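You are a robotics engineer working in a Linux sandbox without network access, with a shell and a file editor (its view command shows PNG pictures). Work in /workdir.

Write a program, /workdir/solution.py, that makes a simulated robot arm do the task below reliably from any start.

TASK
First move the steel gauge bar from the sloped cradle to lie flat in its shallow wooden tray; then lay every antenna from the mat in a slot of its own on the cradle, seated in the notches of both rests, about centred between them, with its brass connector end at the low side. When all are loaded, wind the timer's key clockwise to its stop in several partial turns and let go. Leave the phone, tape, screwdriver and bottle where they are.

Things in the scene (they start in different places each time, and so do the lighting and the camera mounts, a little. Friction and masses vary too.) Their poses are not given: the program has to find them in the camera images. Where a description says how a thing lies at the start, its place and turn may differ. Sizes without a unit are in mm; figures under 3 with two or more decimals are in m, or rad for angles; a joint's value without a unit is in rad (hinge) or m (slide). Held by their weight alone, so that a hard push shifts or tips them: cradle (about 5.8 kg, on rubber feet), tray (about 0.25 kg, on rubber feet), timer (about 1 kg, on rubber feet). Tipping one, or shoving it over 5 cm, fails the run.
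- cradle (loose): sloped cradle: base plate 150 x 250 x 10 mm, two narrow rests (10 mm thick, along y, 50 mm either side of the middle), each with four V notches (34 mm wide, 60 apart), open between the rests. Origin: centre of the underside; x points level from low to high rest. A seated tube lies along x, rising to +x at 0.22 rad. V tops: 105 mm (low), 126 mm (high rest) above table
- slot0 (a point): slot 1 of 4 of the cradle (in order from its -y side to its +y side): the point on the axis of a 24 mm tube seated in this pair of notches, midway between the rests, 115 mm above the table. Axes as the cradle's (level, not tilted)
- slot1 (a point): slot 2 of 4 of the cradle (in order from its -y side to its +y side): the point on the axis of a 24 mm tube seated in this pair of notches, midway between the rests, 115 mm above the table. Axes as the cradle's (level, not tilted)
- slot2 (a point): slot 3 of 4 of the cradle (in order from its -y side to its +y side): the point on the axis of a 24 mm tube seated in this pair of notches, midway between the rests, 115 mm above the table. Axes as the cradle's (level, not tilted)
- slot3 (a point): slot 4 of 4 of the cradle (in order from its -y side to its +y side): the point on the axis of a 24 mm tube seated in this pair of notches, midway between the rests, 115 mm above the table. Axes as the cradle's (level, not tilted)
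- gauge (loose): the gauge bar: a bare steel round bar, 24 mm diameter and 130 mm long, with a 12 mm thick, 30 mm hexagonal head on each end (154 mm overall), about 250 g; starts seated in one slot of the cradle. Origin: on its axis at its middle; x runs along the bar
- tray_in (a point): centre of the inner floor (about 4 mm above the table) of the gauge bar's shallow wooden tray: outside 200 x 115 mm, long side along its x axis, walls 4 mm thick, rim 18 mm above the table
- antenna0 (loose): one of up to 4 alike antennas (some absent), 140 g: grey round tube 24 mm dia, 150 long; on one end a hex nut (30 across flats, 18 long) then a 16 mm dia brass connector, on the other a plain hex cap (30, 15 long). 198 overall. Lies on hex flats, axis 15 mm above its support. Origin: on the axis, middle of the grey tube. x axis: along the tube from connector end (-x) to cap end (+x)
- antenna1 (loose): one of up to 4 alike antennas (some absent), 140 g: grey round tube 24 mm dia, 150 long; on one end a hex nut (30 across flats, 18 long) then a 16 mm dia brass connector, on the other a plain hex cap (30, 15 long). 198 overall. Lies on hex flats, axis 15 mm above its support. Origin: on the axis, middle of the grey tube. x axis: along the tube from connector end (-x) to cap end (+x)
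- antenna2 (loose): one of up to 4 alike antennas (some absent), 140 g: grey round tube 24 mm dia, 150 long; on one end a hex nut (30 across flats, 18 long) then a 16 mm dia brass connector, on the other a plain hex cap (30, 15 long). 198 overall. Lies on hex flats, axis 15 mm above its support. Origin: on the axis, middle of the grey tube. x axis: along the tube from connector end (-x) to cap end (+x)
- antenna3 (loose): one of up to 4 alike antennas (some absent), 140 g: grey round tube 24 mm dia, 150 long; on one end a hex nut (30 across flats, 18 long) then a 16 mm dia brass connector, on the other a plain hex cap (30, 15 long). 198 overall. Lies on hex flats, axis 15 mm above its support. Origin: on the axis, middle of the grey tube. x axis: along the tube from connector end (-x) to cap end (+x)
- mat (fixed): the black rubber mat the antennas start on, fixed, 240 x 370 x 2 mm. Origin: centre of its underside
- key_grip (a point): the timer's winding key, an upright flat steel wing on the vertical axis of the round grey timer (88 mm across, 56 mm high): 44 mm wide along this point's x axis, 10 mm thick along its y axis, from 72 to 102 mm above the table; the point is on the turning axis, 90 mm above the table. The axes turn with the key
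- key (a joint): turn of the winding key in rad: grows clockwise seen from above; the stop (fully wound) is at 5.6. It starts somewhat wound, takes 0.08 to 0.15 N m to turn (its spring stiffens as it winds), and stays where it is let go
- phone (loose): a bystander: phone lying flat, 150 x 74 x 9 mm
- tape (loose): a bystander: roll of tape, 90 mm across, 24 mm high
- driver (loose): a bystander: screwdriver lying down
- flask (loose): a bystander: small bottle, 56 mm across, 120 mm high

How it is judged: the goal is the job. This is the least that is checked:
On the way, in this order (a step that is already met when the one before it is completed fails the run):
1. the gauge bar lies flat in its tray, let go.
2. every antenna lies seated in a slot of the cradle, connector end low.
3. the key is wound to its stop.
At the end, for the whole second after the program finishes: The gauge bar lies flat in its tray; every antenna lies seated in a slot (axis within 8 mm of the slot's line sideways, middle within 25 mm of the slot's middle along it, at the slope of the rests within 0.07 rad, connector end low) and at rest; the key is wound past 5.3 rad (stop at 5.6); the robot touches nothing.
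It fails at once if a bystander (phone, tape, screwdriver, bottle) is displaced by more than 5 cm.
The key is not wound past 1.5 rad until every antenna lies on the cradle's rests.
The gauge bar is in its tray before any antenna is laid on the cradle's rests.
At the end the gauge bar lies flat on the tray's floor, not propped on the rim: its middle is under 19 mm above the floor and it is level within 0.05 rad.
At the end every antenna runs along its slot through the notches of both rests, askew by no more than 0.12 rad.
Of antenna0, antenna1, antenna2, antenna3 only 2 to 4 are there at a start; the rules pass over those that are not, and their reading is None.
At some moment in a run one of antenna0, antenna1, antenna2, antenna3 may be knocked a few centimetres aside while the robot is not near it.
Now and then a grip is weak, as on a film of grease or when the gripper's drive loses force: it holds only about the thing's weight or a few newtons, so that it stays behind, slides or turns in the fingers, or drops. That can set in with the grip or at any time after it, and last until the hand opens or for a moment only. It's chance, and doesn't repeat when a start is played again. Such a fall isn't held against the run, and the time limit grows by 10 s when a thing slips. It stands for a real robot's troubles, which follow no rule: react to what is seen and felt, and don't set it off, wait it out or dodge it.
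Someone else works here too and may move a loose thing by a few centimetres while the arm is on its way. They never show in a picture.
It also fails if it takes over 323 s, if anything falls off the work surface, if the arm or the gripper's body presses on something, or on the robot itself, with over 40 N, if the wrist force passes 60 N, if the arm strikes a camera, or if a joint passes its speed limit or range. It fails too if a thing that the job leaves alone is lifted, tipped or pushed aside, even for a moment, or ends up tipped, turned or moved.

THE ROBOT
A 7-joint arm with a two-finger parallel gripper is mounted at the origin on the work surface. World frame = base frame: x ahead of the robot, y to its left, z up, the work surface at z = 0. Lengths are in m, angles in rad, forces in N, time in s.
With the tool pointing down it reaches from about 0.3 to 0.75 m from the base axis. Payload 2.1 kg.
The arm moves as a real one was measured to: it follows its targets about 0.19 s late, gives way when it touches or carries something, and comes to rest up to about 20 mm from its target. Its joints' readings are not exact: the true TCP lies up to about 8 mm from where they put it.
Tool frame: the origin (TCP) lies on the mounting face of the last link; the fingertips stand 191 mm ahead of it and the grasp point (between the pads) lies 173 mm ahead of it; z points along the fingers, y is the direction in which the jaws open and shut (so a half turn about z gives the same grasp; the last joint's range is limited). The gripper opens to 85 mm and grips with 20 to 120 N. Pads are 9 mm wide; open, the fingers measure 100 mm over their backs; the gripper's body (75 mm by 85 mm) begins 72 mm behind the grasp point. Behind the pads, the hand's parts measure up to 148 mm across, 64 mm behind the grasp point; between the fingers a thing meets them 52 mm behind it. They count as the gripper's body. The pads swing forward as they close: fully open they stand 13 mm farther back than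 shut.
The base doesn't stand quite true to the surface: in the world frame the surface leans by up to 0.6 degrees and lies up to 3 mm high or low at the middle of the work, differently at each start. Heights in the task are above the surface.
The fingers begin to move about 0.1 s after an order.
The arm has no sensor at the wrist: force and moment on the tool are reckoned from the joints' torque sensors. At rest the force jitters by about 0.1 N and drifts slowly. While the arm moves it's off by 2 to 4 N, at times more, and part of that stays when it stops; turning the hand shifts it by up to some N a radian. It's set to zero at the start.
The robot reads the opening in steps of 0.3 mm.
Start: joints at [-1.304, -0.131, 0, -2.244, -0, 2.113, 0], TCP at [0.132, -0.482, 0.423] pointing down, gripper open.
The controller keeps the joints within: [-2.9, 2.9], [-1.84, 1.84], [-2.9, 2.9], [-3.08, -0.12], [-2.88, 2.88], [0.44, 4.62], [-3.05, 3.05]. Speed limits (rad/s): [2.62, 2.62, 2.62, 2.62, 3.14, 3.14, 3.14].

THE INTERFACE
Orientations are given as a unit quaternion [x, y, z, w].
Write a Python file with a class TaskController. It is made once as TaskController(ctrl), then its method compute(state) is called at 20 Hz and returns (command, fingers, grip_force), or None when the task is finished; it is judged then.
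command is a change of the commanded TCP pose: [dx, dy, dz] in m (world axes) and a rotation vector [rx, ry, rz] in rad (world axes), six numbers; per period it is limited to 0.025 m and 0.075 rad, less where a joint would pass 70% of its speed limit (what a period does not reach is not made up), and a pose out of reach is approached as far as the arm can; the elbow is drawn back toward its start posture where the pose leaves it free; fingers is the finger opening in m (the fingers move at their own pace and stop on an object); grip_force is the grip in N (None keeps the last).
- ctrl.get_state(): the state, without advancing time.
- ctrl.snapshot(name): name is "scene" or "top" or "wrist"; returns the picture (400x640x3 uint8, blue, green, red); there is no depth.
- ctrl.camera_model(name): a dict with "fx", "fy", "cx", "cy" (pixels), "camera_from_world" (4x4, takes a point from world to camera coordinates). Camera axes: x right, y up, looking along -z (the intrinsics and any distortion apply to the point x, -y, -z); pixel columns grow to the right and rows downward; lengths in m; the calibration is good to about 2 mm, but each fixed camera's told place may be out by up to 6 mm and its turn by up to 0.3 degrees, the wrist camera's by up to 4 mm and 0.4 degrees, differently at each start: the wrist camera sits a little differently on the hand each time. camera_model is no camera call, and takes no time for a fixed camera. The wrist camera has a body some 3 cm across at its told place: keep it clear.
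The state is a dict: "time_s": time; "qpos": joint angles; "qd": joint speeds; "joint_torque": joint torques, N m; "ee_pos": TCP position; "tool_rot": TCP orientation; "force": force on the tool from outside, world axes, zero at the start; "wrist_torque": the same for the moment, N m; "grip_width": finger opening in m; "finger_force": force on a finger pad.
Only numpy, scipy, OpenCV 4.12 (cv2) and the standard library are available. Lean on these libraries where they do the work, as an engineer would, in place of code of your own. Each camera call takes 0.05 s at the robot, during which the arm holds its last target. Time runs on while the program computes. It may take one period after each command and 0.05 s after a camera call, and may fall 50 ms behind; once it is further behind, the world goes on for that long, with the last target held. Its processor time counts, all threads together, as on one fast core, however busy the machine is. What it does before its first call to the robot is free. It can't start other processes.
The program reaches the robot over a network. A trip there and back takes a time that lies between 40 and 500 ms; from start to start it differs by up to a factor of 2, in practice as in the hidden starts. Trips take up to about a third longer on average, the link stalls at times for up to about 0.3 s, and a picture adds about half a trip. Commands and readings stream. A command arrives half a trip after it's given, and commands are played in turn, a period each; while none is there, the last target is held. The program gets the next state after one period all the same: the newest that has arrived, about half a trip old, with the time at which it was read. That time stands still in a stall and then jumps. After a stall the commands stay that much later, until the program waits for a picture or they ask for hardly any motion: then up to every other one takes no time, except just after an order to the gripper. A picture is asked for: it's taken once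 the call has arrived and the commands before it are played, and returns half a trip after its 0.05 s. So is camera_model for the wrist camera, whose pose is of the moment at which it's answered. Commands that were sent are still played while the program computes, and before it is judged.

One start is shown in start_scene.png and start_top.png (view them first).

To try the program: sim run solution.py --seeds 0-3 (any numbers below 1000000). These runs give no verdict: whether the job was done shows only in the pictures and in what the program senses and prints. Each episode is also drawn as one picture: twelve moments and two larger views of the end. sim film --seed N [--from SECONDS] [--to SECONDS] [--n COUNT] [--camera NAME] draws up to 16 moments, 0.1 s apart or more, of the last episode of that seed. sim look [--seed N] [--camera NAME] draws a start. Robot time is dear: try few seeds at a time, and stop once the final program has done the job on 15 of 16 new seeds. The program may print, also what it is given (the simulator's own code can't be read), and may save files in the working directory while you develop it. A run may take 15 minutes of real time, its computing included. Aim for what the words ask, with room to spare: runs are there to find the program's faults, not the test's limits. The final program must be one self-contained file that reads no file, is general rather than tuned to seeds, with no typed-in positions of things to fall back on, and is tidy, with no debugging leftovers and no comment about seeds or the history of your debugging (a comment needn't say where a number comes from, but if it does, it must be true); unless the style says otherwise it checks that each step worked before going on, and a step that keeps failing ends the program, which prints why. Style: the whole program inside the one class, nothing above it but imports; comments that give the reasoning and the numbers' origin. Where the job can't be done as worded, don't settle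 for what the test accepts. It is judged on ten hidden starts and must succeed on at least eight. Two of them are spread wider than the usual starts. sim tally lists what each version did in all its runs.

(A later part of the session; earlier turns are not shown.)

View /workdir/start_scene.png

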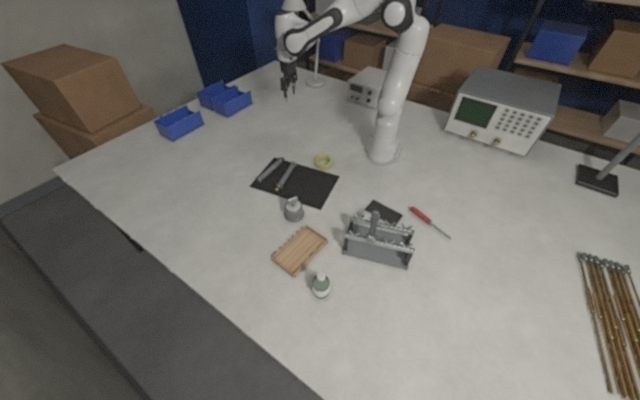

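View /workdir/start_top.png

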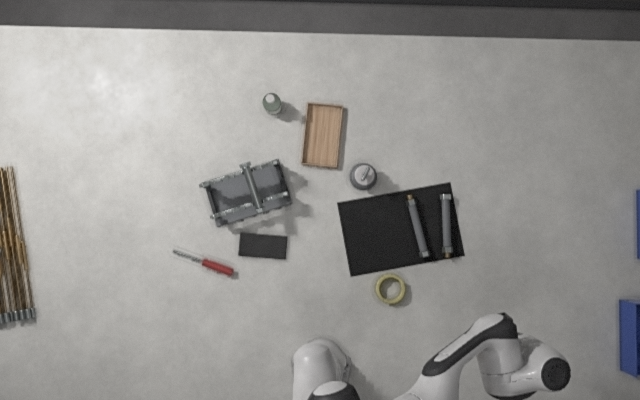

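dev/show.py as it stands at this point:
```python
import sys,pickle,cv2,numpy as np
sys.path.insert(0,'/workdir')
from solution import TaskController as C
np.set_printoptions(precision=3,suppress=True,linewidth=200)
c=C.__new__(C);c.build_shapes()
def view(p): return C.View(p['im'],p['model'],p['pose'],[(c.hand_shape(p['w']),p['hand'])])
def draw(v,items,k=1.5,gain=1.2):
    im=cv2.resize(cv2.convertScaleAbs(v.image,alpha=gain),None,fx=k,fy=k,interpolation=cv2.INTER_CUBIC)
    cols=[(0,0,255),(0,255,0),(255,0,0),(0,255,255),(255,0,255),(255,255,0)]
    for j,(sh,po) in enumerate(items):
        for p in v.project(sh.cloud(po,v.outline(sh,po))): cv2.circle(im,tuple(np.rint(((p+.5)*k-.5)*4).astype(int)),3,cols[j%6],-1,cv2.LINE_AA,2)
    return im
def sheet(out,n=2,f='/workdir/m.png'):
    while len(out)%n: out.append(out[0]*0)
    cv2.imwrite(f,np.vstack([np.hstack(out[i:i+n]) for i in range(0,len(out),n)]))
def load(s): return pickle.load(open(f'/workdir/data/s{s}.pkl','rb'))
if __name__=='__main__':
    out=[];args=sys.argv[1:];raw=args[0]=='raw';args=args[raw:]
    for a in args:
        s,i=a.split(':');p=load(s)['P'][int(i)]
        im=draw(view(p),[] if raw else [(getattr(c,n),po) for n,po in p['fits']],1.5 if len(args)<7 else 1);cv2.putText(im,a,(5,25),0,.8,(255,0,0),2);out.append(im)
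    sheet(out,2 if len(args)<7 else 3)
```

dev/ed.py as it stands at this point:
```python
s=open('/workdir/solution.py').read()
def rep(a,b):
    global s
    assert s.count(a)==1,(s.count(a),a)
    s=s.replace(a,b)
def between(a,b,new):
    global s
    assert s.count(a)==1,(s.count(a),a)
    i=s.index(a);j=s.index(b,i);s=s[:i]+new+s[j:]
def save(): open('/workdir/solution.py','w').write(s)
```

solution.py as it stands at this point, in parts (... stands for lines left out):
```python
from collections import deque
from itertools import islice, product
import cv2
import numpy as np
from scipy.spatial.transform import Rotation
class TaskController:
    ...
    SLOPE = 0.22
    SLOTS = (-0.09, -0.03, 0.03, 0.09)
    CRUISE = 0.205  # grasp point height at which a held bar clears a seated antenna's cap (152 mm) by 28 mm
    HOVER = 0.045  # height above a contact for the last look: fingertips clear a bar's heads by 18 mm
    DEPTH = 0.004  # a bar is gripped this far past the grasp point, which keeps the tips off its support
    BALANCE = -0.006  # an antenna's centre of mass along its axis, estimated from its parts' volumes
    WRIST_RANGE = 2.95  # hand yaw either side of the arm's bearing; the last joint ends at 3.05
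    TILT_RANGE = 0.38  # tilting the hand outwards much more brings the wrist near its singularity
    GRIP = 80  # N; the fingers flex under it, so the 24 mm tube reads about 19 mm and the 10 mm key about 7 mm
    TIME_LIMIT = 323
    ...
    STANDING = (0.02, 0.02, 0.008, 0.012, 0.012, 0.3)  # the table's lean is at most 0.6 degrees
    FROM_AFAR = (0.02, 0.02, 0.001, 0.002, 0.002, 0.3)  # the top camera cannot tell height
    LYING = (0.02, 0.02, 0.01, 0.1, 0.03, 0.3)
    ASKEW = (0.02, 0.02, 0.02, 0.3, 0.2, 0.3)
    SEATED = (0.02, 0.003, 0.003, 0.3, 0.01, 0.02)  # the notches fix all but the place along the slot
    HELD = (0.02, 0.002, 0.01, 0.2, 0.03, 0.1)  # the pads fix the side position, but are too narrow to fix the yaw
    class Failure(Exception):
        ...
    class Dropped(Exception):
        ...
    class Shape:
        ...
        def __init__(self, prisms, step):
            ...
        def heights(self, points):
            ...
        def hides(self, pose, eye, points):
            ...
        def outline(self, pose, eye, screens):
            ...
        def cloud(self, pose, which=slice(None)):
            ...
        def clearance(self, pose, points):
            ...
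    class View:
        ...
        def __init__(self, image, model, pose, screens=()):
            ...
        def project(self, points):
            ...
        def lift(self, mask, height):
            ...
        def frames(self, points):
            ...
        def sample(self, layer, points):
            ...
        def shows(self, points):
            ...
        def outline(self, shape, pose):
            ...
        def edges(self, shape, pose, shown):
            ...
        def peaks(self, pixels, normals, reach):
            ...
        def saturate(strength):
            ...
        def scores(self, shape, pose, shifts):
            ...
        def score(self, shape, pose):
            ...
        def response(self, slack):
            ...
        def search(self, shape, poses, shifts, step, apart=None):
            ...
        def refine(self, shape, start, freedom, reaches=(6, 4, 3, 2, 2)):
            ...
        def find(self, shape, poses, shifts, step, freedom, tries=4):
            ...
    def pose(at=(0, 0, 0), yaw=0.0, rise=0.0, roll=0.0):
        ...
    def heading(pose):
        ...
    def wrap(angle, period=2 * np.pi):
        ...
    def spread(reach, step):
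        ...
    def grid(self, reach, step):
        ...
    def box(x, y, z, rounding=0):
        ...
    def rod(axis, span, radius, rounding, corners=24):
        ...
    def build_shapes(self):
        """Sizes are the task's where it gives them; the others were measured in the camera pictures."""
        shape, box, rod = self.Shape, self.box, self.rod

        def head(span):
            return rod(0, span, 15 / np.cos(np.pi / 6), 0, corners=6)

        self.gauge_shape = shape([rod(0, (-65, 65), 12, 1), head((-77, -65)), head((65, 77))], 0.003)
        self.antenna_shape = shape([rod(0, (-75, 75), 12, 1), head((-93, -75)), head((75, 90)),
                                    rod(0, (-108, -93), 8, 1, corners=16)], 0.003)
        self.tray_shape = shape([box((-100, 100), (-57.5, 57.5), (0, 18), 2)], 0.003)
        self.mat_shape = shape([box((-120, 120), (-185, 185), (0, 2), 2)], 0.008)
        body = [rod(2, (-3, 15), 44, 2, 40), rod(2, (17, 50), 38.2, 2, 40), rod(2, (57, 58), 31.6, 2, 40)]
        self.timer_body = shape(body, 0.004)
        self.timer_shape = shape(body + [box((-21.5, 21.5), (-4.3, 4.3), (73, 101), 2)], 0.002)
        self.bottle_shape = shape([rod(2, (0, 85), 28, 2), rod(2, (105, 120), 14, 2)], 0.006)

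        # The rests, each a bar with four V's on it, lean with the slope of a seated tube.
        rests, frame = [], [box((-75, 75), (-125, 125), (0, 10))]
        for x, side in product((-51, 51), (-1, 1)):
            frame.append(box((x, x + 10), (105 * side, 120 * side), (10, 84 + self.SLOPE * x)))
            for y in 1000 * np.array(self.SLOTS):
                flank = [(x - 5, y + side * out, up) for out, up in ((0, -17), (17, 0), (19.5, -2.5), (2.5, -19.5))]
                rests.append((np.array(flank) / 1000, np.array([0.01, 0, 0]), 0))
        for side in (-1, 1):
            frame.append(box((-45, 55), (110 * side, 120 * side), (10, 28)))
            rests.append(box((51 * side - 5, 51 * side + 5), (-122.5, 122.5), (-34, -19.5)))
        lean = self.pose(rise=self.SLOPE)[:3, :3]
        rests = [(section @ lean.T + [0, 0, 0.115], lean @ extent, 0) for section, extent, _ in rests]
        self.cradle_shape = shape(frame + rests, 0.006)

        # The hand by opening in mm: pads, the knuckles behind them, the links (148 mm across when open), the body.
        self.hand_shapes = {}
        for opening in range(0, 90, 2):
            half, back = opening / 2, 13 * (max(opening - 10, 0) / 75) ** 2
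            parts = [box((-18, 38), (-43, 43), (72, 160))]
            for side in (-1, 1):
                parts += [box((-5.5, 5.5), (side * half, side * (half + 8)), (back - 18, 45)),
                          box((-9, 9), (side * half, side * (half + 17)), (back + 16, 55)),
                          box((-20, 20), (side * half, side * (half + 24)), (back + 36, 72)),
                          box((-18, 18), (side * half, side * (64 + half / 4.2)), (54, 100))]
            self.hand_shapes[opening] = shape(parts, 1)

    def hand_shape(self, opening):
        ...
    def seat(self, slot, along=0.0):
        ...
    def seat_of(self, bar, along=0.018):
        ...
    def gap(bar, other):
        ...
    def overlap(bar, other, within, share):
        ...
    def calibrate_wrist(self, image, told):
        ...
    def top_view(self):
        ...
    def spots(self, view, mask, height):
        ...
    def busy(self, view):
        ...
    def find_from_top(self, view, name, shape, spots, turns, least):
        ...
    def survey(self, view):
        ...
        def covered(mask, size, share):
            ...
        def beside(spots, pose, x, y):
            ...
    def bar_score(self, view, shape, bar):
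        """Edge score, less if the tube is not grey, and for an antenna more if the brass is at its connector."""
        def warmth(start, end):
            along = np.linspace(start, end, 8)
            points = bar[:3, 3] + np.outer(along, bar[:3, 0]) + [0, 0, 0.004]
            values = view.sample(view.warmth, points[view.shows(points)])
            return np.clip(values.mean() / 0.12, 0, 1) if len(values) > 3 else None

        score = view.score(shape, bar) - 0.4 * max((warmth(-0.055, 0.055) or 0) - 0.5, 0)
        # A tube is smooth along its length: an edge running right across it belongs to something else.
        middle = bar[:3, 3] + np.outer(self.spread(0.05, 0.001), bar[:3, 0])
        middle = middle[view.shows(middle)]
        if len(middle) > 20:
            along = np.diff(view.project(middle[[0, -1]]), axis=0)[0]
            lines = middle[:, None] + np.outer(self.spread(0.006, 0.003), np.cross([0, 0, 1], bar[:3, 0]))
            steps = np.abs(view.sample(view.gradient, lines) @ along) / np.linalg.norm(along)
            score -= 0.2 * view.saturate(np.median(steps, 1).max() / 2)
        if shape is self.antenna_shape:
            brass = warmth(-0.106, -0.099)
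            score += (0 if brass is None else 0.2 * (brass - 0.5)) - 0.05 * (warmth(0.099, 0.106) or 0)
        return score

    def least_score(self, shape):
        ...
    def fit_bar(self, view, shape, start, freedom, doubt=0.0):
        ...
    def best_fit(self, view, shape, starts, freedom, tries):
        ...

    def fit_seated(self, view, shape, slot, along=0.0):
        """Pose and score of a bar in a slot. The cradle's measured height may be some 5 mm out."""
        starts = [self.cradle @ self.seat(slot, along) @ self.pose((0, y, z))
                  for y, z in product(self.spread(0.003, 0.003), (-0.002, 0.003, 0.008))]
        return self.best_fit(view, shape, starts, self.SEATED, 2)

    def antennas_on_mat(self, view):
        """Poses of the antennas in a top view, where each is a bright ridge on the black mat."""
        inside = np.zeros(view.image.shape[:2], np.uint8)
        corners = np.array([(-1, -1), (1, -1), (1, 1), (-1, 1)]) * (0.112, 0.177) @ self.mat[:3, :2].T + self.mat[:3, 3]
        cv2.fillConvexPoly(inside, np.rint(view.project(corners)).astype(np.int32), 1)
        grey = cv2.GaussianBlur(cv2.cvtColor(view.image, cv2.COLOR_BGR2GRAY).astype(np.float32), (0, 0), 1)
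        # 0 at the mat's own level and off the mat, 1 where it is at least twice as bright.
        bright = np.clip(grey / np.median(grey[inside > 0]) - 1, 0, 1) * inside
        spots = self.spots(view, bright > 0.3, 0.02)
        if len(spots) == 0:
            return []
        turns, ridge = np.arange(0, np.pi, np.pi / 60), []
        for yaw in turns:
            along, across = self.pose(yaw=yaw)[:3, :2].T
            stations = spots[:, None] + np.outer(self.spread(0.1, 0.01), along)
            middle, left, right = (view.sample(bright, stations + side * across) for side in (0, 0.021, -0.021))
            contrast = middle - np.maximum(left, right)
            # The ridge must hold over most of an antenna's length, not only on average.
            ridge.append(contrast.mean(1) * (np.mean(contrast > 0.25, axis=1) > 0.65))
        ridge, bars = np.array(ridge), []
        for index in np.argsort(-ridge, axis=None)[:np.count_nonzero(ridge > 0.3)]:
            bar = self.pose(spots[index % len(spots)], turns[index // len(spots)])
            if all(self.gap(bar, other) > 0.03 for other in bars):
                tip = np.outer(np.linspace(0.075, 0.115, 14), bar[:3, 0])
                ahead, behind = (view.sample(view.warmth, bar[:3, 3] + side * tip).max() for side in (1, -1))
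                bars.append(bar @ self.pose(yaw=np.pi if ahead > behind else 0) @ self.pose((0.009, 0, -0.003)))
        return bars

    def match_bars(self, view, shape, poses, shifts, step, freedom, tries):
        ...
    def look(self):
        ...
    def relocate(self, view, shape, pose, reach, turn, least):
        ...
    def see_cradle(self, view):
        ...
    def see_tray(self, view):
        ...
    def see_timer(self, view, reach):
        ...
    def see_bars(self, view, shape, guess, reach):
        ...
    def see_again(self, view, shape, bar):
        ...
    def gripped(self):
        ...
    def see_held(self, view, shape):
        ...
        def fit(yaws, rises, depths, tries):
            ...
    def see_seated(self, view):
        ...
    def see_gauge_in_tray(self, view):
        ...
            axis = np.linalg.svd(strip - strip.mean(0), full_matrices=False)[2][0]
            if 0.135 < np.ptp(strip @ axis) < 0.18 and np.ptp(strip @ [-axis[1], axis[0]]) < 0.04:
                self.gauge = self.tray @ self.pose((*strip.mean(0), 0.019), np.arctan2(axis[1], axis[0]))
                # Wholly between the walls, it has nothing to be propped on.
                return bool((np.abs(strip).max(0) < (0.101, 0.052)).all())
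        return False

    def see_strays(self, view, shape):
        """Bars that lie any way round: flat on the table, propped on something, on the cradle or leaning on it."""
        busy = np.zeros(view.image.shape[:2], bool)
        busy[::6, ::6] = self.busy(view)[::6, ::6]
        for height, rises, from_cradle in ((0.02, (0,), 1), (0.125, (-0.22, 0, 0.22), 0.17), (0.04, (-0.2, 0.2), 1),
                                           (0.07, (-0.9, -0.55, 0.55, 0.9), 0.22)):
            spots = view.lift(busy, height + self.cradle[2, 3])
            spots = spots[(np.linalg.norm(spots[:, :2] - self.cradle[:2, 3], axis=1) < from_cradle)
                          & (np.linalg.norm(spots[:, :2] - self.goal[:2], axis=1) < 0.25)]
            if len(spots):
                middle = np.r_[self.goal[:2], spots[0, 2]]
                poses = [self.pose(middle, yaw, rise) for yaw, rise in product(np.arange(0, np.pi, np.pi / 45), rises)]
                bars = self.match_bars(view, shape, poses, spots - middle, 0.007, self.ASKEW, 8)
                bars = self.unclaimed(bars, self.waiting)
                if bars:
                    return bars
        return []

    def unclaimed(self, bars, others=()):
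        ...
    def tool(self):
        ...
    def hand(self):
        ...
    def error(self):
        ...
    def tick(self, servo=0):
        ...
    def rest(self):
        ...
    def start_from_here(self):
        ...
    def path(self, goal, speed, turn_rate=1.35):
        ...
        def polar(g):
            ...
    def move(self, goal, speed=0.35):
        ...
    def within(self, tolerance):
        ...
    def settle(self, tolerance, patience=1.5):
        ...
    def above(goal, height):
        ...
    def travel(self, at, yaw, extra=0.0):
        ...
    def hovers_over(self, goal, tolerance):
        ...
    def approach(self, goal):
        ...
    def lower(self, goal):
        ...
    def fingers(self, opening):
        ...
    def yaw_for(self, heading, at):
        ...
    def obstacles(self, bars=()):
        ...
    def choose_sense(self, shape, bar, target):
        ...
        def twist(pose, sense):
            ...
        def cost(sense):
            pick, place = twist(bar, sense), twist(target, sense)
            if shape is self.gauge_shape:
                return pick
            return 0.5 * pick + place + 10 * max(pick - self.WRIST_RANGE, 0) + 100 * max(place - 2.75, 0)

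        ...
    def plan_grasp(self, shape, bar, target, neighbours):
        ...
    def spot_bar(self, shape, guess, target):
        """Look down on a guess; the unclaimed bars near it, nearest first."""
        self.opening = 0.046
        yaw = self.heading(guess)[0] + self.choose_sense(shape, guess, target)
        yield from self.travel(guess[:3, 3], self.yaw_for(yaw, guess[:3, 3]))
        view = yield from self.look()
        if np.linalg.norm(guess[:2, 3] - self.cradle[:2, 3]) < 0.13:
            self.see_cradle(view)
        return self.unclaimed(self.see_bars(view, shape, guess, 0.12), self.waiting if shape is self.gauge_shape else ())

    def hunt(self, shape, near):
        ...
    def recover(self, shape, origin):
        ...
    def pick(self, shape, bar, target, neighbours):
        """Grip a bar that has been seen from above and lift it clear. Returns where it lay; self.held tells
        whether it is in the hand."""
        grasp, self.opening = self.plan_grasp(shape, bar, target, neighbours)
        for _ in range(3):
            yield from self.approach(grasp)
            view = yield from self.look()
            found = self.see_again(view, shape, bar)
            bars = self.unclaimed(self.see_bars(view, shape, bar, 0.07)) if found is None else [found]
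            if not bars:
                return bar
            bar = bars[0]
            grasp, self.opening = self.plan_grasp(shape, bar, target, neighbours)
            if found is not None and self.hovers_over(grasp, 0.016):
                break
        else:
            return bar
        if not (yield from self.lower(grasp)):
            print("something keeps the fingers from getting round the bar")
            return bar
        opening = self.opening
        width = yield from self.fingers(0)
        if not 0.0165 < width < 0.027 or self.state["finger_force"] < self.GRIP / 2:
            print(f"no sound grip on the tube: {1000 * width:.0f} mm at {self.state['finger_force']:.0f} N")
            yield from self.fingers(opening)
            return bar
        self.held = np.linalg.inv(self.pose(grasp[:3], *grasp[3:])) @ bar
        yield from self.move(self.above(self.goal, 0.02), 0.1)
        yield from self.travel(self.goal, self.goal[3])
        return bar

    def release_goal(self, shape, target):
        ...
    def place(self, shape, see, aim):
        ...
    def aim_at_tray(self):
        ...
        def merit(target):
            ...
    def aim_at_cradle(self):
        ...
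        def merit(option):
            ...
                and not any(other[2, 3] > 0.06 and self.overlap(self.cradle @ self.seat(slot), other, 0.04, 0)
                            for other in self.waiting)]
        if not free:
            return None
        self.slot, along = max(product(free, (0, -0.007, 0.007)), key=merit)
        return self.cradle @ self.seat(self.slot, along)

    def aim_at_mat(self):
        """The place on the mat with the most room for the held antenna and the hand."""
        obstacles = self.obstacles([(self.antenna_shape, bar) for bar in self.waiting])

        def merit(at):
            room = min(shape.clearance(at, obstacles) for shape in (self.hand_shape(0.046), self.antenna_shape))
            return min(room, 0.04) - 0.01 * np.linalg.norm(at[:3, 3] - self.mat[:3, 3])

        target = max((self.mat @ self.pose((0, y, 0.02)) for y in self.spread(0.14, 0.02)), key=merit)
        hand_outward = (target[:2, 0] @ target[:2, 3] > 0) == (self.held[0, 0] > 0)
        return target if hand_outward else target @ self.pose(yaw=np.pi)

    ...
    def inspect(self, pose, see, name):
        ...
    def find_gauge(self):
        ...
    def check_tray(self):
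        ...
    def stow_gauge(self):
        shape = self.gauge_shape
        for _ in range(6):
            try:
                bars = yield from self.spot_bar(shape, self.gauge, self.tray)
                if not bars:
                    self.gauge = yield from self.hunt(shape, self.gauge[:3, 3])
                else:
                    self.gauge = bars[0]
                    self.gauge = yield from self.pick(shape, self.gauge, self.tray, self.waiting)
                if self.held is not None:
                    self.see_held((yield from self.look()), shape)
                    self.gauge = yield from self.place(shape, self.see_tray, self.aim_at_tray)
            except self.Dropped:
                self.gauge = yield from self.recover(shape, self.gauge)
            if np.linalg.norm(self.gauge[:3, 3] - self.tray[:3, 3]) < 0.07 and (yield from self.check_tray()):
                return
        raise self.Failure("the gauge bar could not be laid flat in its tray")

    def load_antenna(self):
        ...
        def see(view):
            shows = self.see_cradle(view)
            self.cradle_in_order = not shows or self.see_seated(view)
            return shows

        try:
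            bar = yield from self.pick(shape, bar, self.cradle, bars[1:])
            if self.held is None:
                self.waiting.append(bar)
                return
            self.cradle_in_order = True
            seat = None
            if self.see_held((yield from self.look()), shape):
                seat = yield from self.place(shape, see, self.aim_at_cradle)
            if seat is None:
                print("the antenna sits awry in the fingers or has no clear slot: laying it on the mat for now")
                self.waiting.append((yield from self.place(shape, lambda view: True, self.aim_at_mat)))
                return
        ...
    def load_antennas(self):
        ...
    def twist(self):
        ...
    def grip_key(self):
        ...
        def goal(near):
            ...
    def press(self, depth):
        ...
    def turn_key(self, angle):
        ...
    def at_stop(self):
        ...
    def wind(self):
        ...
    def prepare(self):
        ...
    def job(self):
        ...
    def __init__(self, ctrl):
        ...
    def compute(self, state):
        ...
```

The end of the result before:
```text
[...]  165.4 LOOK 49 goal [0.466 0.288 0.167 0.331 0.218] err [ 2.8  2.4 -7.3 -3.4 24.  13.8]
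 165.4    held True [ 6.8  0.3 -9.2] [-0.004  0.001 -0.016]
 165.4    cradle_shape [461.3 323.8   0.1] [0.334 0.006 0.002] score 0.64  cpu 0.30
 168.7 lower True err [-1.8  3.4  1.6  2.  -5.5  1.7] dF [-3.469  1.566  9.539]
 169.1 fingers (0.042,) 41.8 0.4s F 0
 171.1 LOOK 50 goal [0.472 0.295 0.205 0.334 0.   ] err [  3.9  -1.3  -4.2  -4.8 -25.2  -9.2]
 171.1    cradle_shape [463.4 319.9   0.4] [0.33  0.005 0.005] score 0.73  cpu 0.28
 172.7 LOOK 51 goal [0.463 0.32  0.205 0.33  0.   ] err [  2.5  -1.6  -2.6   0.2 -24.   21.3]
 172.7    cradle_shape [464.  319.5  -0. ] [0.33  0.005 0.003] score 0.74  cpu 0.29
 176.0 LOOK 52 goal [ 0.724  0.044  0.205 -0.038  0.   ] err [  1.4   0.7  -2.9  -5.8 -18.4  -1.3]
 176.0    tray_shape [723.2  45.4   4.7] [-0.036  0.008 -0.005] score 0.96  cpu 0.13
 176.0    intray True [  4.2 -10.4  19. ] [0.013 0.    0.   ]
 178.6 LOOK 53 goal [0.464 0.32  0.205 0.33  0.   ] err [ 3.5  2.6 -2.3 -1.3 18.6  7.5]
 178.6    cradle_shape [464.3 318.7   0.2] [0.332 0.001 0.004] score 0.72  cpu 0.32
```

```bash
cd /workdir; export OPENBLAS_NUM_THREADS=1; python3 dev/show.py 9:16 9:17 9:18 8:15 8:16 8:17 8:21 8:26 8:27 8:28 8:29 8:31; awk '/LOOK/{p=($3==16||$3==17)} p' data/s9.txt | cut -c1-120; awk '/LOOK/{p=($3==21||$3==27||$3==28)} p' data/s8.txt | cut -c1-120
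```

View /workdir/m.png

```text
  63.4 LOOK 16 goal [0.564 0.286 0.29  0.469 0.   ] err [  7.1   1.3  -3.6  -3.3 -20.6 -11.2]
  63.4       fit antenna_shape [621.6 210.7  28.7] [-1.418  0.006 -0.059] 0.77
  63.4       fit antenna_shape [660.2 261.8  -5.1] [ 1.867  0.091 -0.056] 0.24
  63.4       fit antenna_shape [624.7 211.5  29. ] [-1.356 -0.009 -0.17 ] 0.54
  63.4       fit antenna_shape [613.6 208.5  23.6] [-1.329 -0.015 -0.246] 0.29
  63.4       fit antenna_shape [520.6 379.3  29.3] [0.343 0.015 0.215] 0.19
  63.4       fit antenna_shape [633.8 271.2   5.4] [-1.271 -0.111 -0.169] 0.15
  63.4       fit antenna_shape [625.8 367.8   2.1] [ 1.821 -0.029  0.113] 0.12
  63.4       fit antenna_shape [641.9 269.9  28.1] [-1.412  0.044 -0.111] 0.19
  66.6 LOOK 17 goal [ 0.622  0.211  0.205 -1.418  0.   ] err [ -0.3  -5.8  -0.4 -25.3  12.9  21.9]
  66.6    cradle_shape [555.4 282.6  -3.8] [ 0.321 -0.008 -0.023] score 0.63  cpu 0.26
  66.6       fit antenna_shape [619.6 213.9  27.5] [-1.417  0.034 -0.039] 0.39
  66.6       fit antenna_shape [613.2 212.5  24.4] [-1.325 -0.015  0.126] 0.27
  66.6       fit antenna_shape [626.4 215.4  26.5] [-1.504 -0.    -0.047] 0.17
  66.6       fit antenna_shape [622.  251.2  25.7] [-1.255 -0.002  0.153] 0.21
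  66.6       fit antenna_shape [501.2 219.1  25.2] [-1.273  0.002  0.006] 0.19
  66.6       fit antenna_shape [613.7 248.4  26.7] [-1.509 -0.005 -0.005] 0.25
  71.8 LOOK 21 goal [0.437 0.409 0.205 0.328 0.   ] err [  3.7  -1.2  -3.3  -2.7 -28.9  -9.4]
  71.8    cradle_shape [465.9 320.6   3.1] [ 0.322 -0.    -0.015] score 0.76  cpu 0.30
  71.8       fit antenna_shape [416.6 402.5 112.1] [ 0.328 -0.224  0.293] 0.86
  71.8       fit antenna_shape [416.6 402.5 111.9] [ 0.328 -0.224  0.292] 0.86
  71.8    seat None None
  71.8    seat 3 [-21.4   1.6   0.1] [ 0.003 -0.004  0.309]
  86.3 LOOK 27 goal [0.326 0.371 0.205 0.356 0.   ] err [  5.2   0.9  -1.8 -22.1   2.3  22.5]
  86.3       fit antenna_shape [340.8 378.3  42.4] [ 0.329 -0.267  0.364] 0.68
  86.3       fit antenna_shape [339.3 379.9  25.5] [ 0.395 -0.271 -0.218] 0.55
  86.3       fit antenna_shape [344.6 354.2  29.9] [ 0.32  -0.262  0.121] 0.15
  86.3       fit antenna_shape [333.4 391.4  28.8] [ 0.56  -0.312  0.045] 0.26
  86.3       fit antenna_shape [336.7 386.3  26.1] [ 0.507 -0.288 -0.091] 0.24
  86.3       fit antenna_shape [342.6 361.5  30. ] [ 0.151 -0.277  0.063] 0.30
  86.3    seat None None
  86.3    plan shift -6 open 46 room 24 nb 0
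  88.4 LOOK 28 goal [0.334 0.376 0.09  0.329 0.267] err [  0.7  -2.2  -3.9 -16.5   9.1   6.5]
  88.4       fit antenna_shape [333.  382.4  45.1] [ 0.327 -0.343  0.38 ] 0.60
  88.4       fit antenna_shape [333.6 382.7  45.2] [ 0.327 -0.249  0.303] 0.50
  88.4       fit antenna_shape [333.4 382.6  46.2] [ 0.327 -0.251  0.298] 0.51
  88.4    plan shift -6 open 46 room 30 nb 0
  89.3 settle True 0.4s [  2.1  -0.8   0.3 -20.2  -1.6   5.5]
  90.8 lower True err [-0.   0.1  1.3 -1.2  0.7  0.9] dF [-1.397  0.651  1.365]
  91.4 fingers (0,) 21.3 0.6s F 78
```

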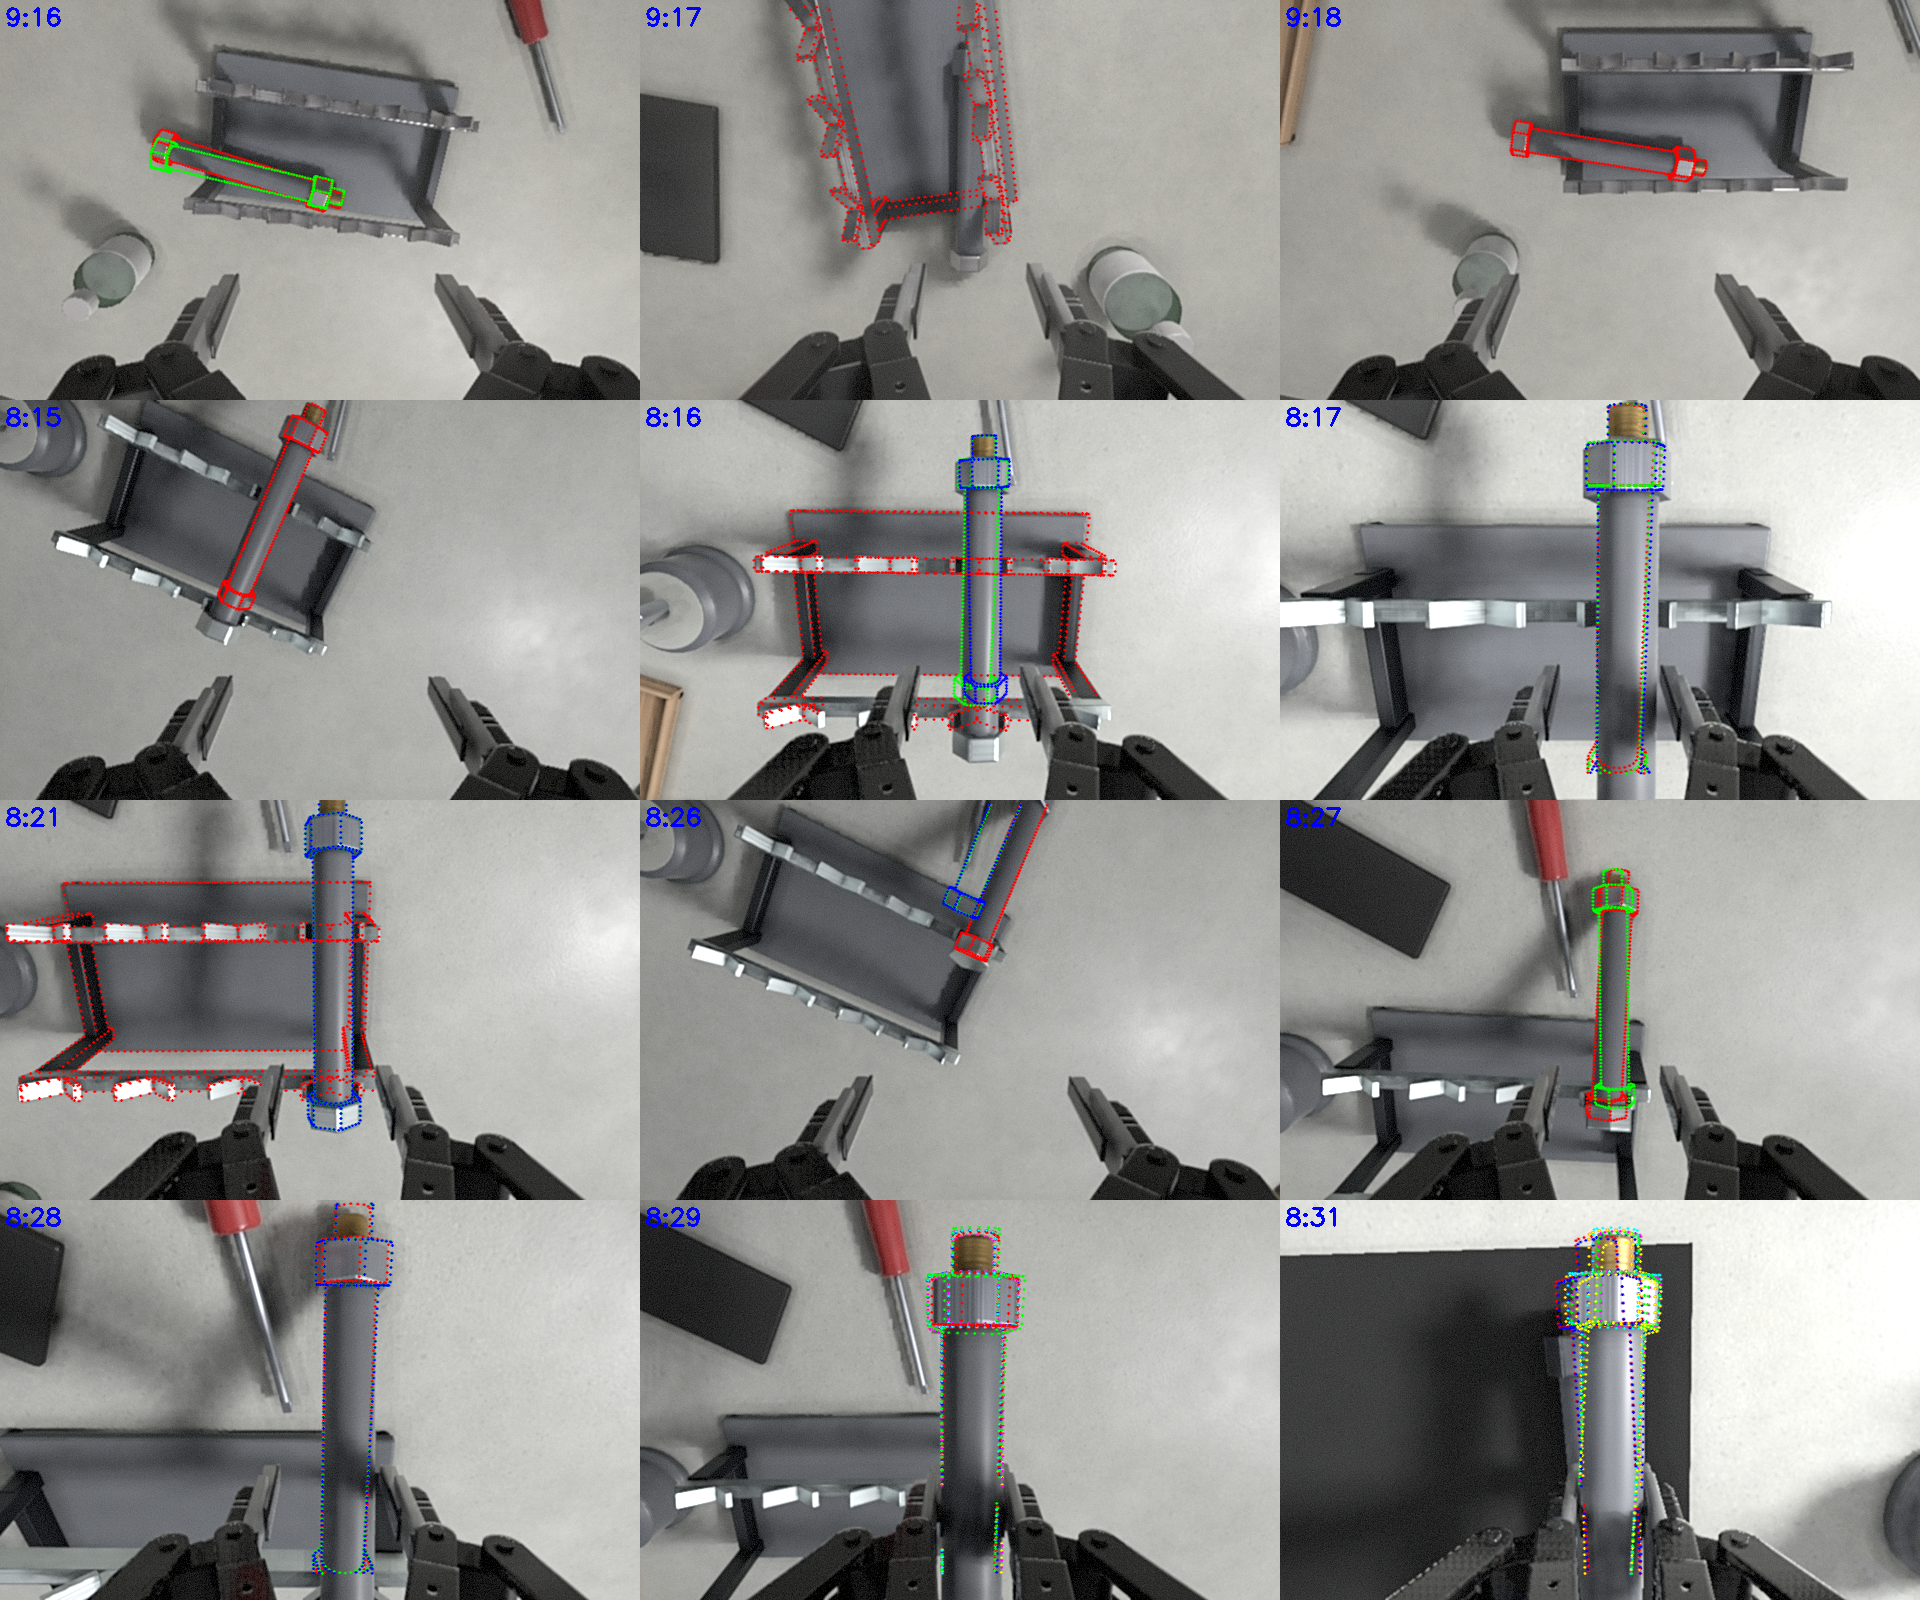

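```bash
cd /workdir; export OPENBLAS_NUM_THREADS=1; cp solution.py dev/v30.py; PYTHONPATH=dev python3 - <<'E'
from ed import *
rep('''        middle = bar[:3, 3] + np.outer(self.spread(0.05, 0.001), bar[:3, 0])
        middle = middle[view.shows(middle)]
''','''        middle = bar[:3, 3] + np.outer(self.spread(0.05, 0.001), bar[:3, 0])
        middle = middle[view.shows(middle)]
        score -= 0.01 * max(40 - len(middle), 0)  # a bar that is mostly hidden matches too easily
''')
rep('''    def antennas_on_mat(self, view):''','''    def fit_in_depth(self, view, shape, bar):
        """Pose and score of a bar that may lie at any height and slope. A match fixes little more than the plane
        through the camera and the bar's axis, so everything in that plane is tried."""
        sight = bar[:3, 3] - view.eye
        normal = np.cross(sight, bar[:3, 0])
        level = np.cross(normal, [0, 0, 1]) / np.linalg.norm(normal[:2])
        upward = np.cross(level, normal) / np.linalg.norm(normal)
        axes = [np.cos(angle) * level + np.sin(angle) * upward for angle in self.spread(1.0, 0.1)]
        poses = [self.pose(bar[:3, 3], *self.heading(side * axis[:, None]), roll)
                 for axis, side, roll in product(axes, (1, -1) if shape is self.antenna_shape else (1,), (0, np.pi / 6))]
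        shifts = np.array([sight * (height - bar[2, 3]) / sight[2] + along * level
                           for height, along in product(np.arange(0.016, 0.165, 0.008), self.spread(0.06, 0.003))])
        above_table = (start for start in view.search(shape, poses, shifts, 0.003, apart=0.008)
                       if start[2, 3] - 0.075 * abs(start[2, 0]) > 0.006)
        return self.best_fit(view, shape, [bar, *islice(above_table, 50)], self.ASKEW, 5)

    def antennas_on_mat(self, view):''')
rep('''    def see_strays(self, view, shape):''','''    def confirm(self, view, shape, bars):
        """The list from the first bar on that stands up to a closer test, unless it lies where such bars belong.
        The gauge's outline fits an antenna quite well, so for the gauge it must fit better than an antenna's."""
        for index, bar in enumerate(bars):
            on_mat = (np.abs(np.linalg.inv(self.mat) @ bar)[:3, 3] < (0.06, 0.165, 0.036)).all() and abs(bar[2, 0]) < 0.08
            if self.seat_of(bar, 0.03) is not None or (on_mat and shape is self.antenna_shape):
                return bars[index:]
            found, score = self.fit_in_depth(view, shape, bar)
            if shape is self.antenna_shape or score > self.fit_in_depth(view, self.antenna_shape, bar)[1]:
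                if self.unclaimed([found]):
                    return [found] + bars[index + 1:]
        return []

    def see_strays(self, view, shape):''')
rep('''                bars = self.unclaimed(bars, self.waiting)
''','''                bars = self.confirm(view, shape, self.unclaimed(bars, self.waiting))
''')
rep('''            self.see_cradle(view)
        return self.unclaimed(self.see_bars(view, shape, guess, 0.12), self.waiting if shape is self.gauge_shape else ())
''','''            if self.see_cradle(view) and guess[2, 3] < 0.07:
                view.screens.append((self.cradle_shape, self.cradle))
        bars = self.see_bars(view, shape, guess, 0.12)
        return self.confirm(view, shape, self.unclaimed(bars, self.waiting if shape is self.gauge_shape else ()))
''')
rep('''        yield from self.move(self.above(self.goal, 0.02), 0.1)
        yield from self.travel(self.goal, self.goal[3])
        return bar
''','''        for lift in (self.move(self.above(self.goal, 0.02), 0.1), self.travel(grasp, grasp[3])):
            yield from lift
            if self.state["finger_force"] < self.GRIP / 4:
                print(f"the grip lost its force at {self.state['time_s']:.0f} s: putting the bar back")
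                yield from self.move(np.r_[grasp[:2], min(self.goal[2], grasp[2] + self.HOVER), grasp[3:]], 0.2)
                yield from self.lower(grasp)
                yield from self.fingers(opening)
                break
        return bar
''')
rep('''    def aim_at_mat(self):
        """The place on the mat with the most room for the held antenna and the hand."""
        obstacles = self.obstacles([(self.antenna_shape, bar) for bar in self.waiting])
''','''    def aim_at_mat(self, others):
        """The place on the mat with the most room for the held antenna and the hand."""
        obstacles = self.obstacles([(self.antenna_shape, bar) for bar in others])
''')
rep('''                self.waiting.append((yield from self.place(shape, lambda view: True, self.aim_at_mat)))
''','''                # The held antenna hides what is under it from the wrist camera, so the top camera is asked.
                others = self.waiting + bars[1:] + self.antennas_on_mat(self.top_view())
                self.waiting.append((yield from self.place(shape, lambda view: True, lambda: self.aim_at_mat(others))))
''')
rep('''        shape = self.gauge_shape
        for _ in range(6):''','''        shape = self.gauge_shape
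        for _ in range(8):''')
save()
E
cat > dev/t7.py <<'E'
import sys,re,time;sys.path.insert(0,'dev')
from show import *
from scipy.spatial.transform import Rotation as R
def fmt(p): return None if p is None else '%s %s'%(np.round(p[:3,3]*1e3,1),np.round(R.from_matrix(p[:3,:3]).as_euler('ZYX'),3))
out=[]
for s,i in ((8,15),(8,16),(8,26),(8,27),(9,16),(10,6),(10,7),(10,13),(9,6),(9,7),(6,13),(6,33)):
    p=load(s)['P'][i];v=view(p)
    f=[(n,q) for n,q in p['fits'] if n in('gauge_shape','antenna_shape')]
    f.sort(key=lambda x:-c.bar_score(v,getattr(c,x[0]),x[1]))
    items=[];done=[]
    for n,q in f:
        if any(c.overlap(q,o,.02,.3) for o in done) or len(done)>1: continue
        done.append(q);print(s,i,n,fmt(q),'%.2f'%c.bar_score(v,getattr(c,n),q));r=[]
        for sh in (c.gauge_shape,c.antenna_shape):
            t=time.process_time();b,sc=c.fit_in_depth(v,sh,q);print('      ',fmt(b),'%.2f'%sc,'cpu %.2f'%(time.process_time()-t));r.append((sc,sh,b))
        items.append(max(r,key=lambda x:x[0])[1:])
    im=draw(v,items,1);cv2.putText(im,'%d:%d'%(s,i),(5,25),0,.8,(255,0,0),2);out.append(im)
sheet(out,3)
E
python3 dev/t7.py
```

View /workdir/m.png

```text
8 15 antenna_shape [436.2 339.   51.7] [ 0.312 -0.     0.066] 0.66
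       [428.8 340.7 125.6] [-2.812  0.229  0.169] 0.64 cpu 0.30
       [438.1 342.6 115.8] [ 0.324 -0.237 -0.138] 0.90 cpu 0.50
8 16 antenna_shape [433.9 344.2  59.6] [ 0.313 -0.003 -0.024] 0.63
       [482.  359.8  55.2] [-2.848  0.562  0.561] 0.54 cpu 0.32
       [434.8 344.5 113.4] [ 0.326 -0.239  0.931] 0.89 cpu 0.52
8 26 antenna_shape [326.4 371.2  35.8] [ 0.356 -0.258 -0.255] 0.68
       [335.6 372.9  59.1] [-2.784  0.326  0.645] 0.70 cpu 0.28
       [335.3 372.1  64.7] [ 0.321 -0.599  0.4  ] 0.76 cpu 0.46
8 26 antenna_shape [300.5 334.8  57.8] [ 0.349 -0.023 -0.217] 0.53
       [309.7 337.7  65.7] [-2.794  0.024  0.221] 0.52 cpu 0.25
       [300.5 335.6  53.2] [ 0.316 -0.025  0.585] 0.64 cpu 0.42
8 27 antenna_shape [340.8 378.3  42.4] [ 0.329 -0.267  0.364] 0.68
       [333.6 375.8  61.3] [-2.812  0.557  0.21 ] 0.64 cpu 0.28
       [334.7 376.3  63.6] [ 0.33  -0.543  0.422] 0.86 cpu 0.49
9 16 antenna_shape [621.6 210.7  28.7] [-1.418  0.006 -0.059] 0.77
       [616.7 205.9  47. ] [1.66  0.158 0.16 ] 0.58 cpu 0.27
       [622.2 210.8  26.7] [-1.433 -0.046 -0.039] 0.79 cpu 0.45
10 6 gauge_shape [ 576.3 -289.    39.2] [2.756 0.068 0.067] 0.85
       [ 576.5 -290.2   37.2] [-0.363 -0.108 -0.044] 0.86 cpu 0.24
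       [ 566.8 -286.4   36.4] [-0.411 -0.014 -0.016] 0.89 cpu 0.39
10 6 gauge_shape [ 702.8 -217.3   23. ] [1.073 0.021 0.049] 0.58
       [ 702.5 -216.8   24.5] [-2.059  0.001 -0.027] 0.59 cpu 0.27
       [ 709.4 -218.1    4. ] [-2.066  0.007 -0.076] 0.40 cpu 0.46
10 7 gauge_shape [ 567.  -287.5   36.3] [ 2.735  0.084 -0.088] 0.69
       [ 567.1 -287.5   35.7] [-0.41  -0.094 -0.124] 0.70 cpu 0.28
       [ 564.2 -286.2   24. ] [-0.407  0.023 -0.025] 0.96 cpu 0.46
10 13 gauge_shape [ 739.6 -107.9   22.1] [-0.023 -0.056 -0.191] 0.56
       [ 737.1 -107.8   22.2] [ 3.123  0.191 -0.128] 0.61 cpu 0.30
       [ 723.  -107.5   27.3] [-0.021 -0.157  0.092] 0.78 cpu 0.47
9 6 gauge_shape [ 594.1 -198.7   27.6] [0.102 0.01  0.05 ] 0.74
       [ 593.7 -198.2   30.2] [-3.048 -0.044 -0.06 ] 0.80 cpu 0.26
       [ 604.5 -196.3   33.3] [-3.137 -0.435 -0.158] 0.68 cpu 0.44
9 6 gauge_shape [ 596.7 -293.    33.2] [2.711 0.119 0.09 ] 0.69
       [ 596.8 -292.    36.1] [-0.421 -0.144 -0.095] 0.69 cpu 0.27
       [ 593.4 -295.5   21.7] [2.685 0.038 0.086] 0.90 cpu 0.44
9 7 gauge_shape [ 593.9 -194.4   27.1] [ 0.082  0.046 -0.037] 0.76
       [ 593.1 -194.7   31.7] [-3.058 -0.095  0.042] 0.75 cpu 0.28
       [ 608.5 -195.8   63.9] [-3.014 -0.666  0.08 ] 0.63 cpu 0.46
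9 7 gauge_shape [ 595.5 -291.1   34.4] [-0.457 -0.036  0.002] 0.66
       [ 595.6 -291.4   32.6] [2.688 0.074 0.001] 0.65 cpu 0.29
       [ 593.  -291.1   23.1] [2.679 0.011 0.076] 0.94 cpu 0.45
6 13 antenna_shape [ 479.2 -157.2   17.3] [ 0.282  0.006 -0.03 ] 0.59
       [ 464.1 -176.1   83.8] [-2.869  0.07   0.119] 0.43 cpu 0.28
       [ 479.1 -157.3   18.1] [ 0.283  0.014 -0.029] 0.59 cpu 0.46
6 33 antenna_shape [ 481.4 -156.4   19.5] [ 0.288  0.031 -0.08 ] 0.80
       [ 493.2 -149.8   62.5] [-2.857 -0.083 -0.091] 0.58 cpu 0.28
       [ 481.5 -156.4   19.3] [ 0.287  0.038 -0.082] 0.80 cpu 0.47
```

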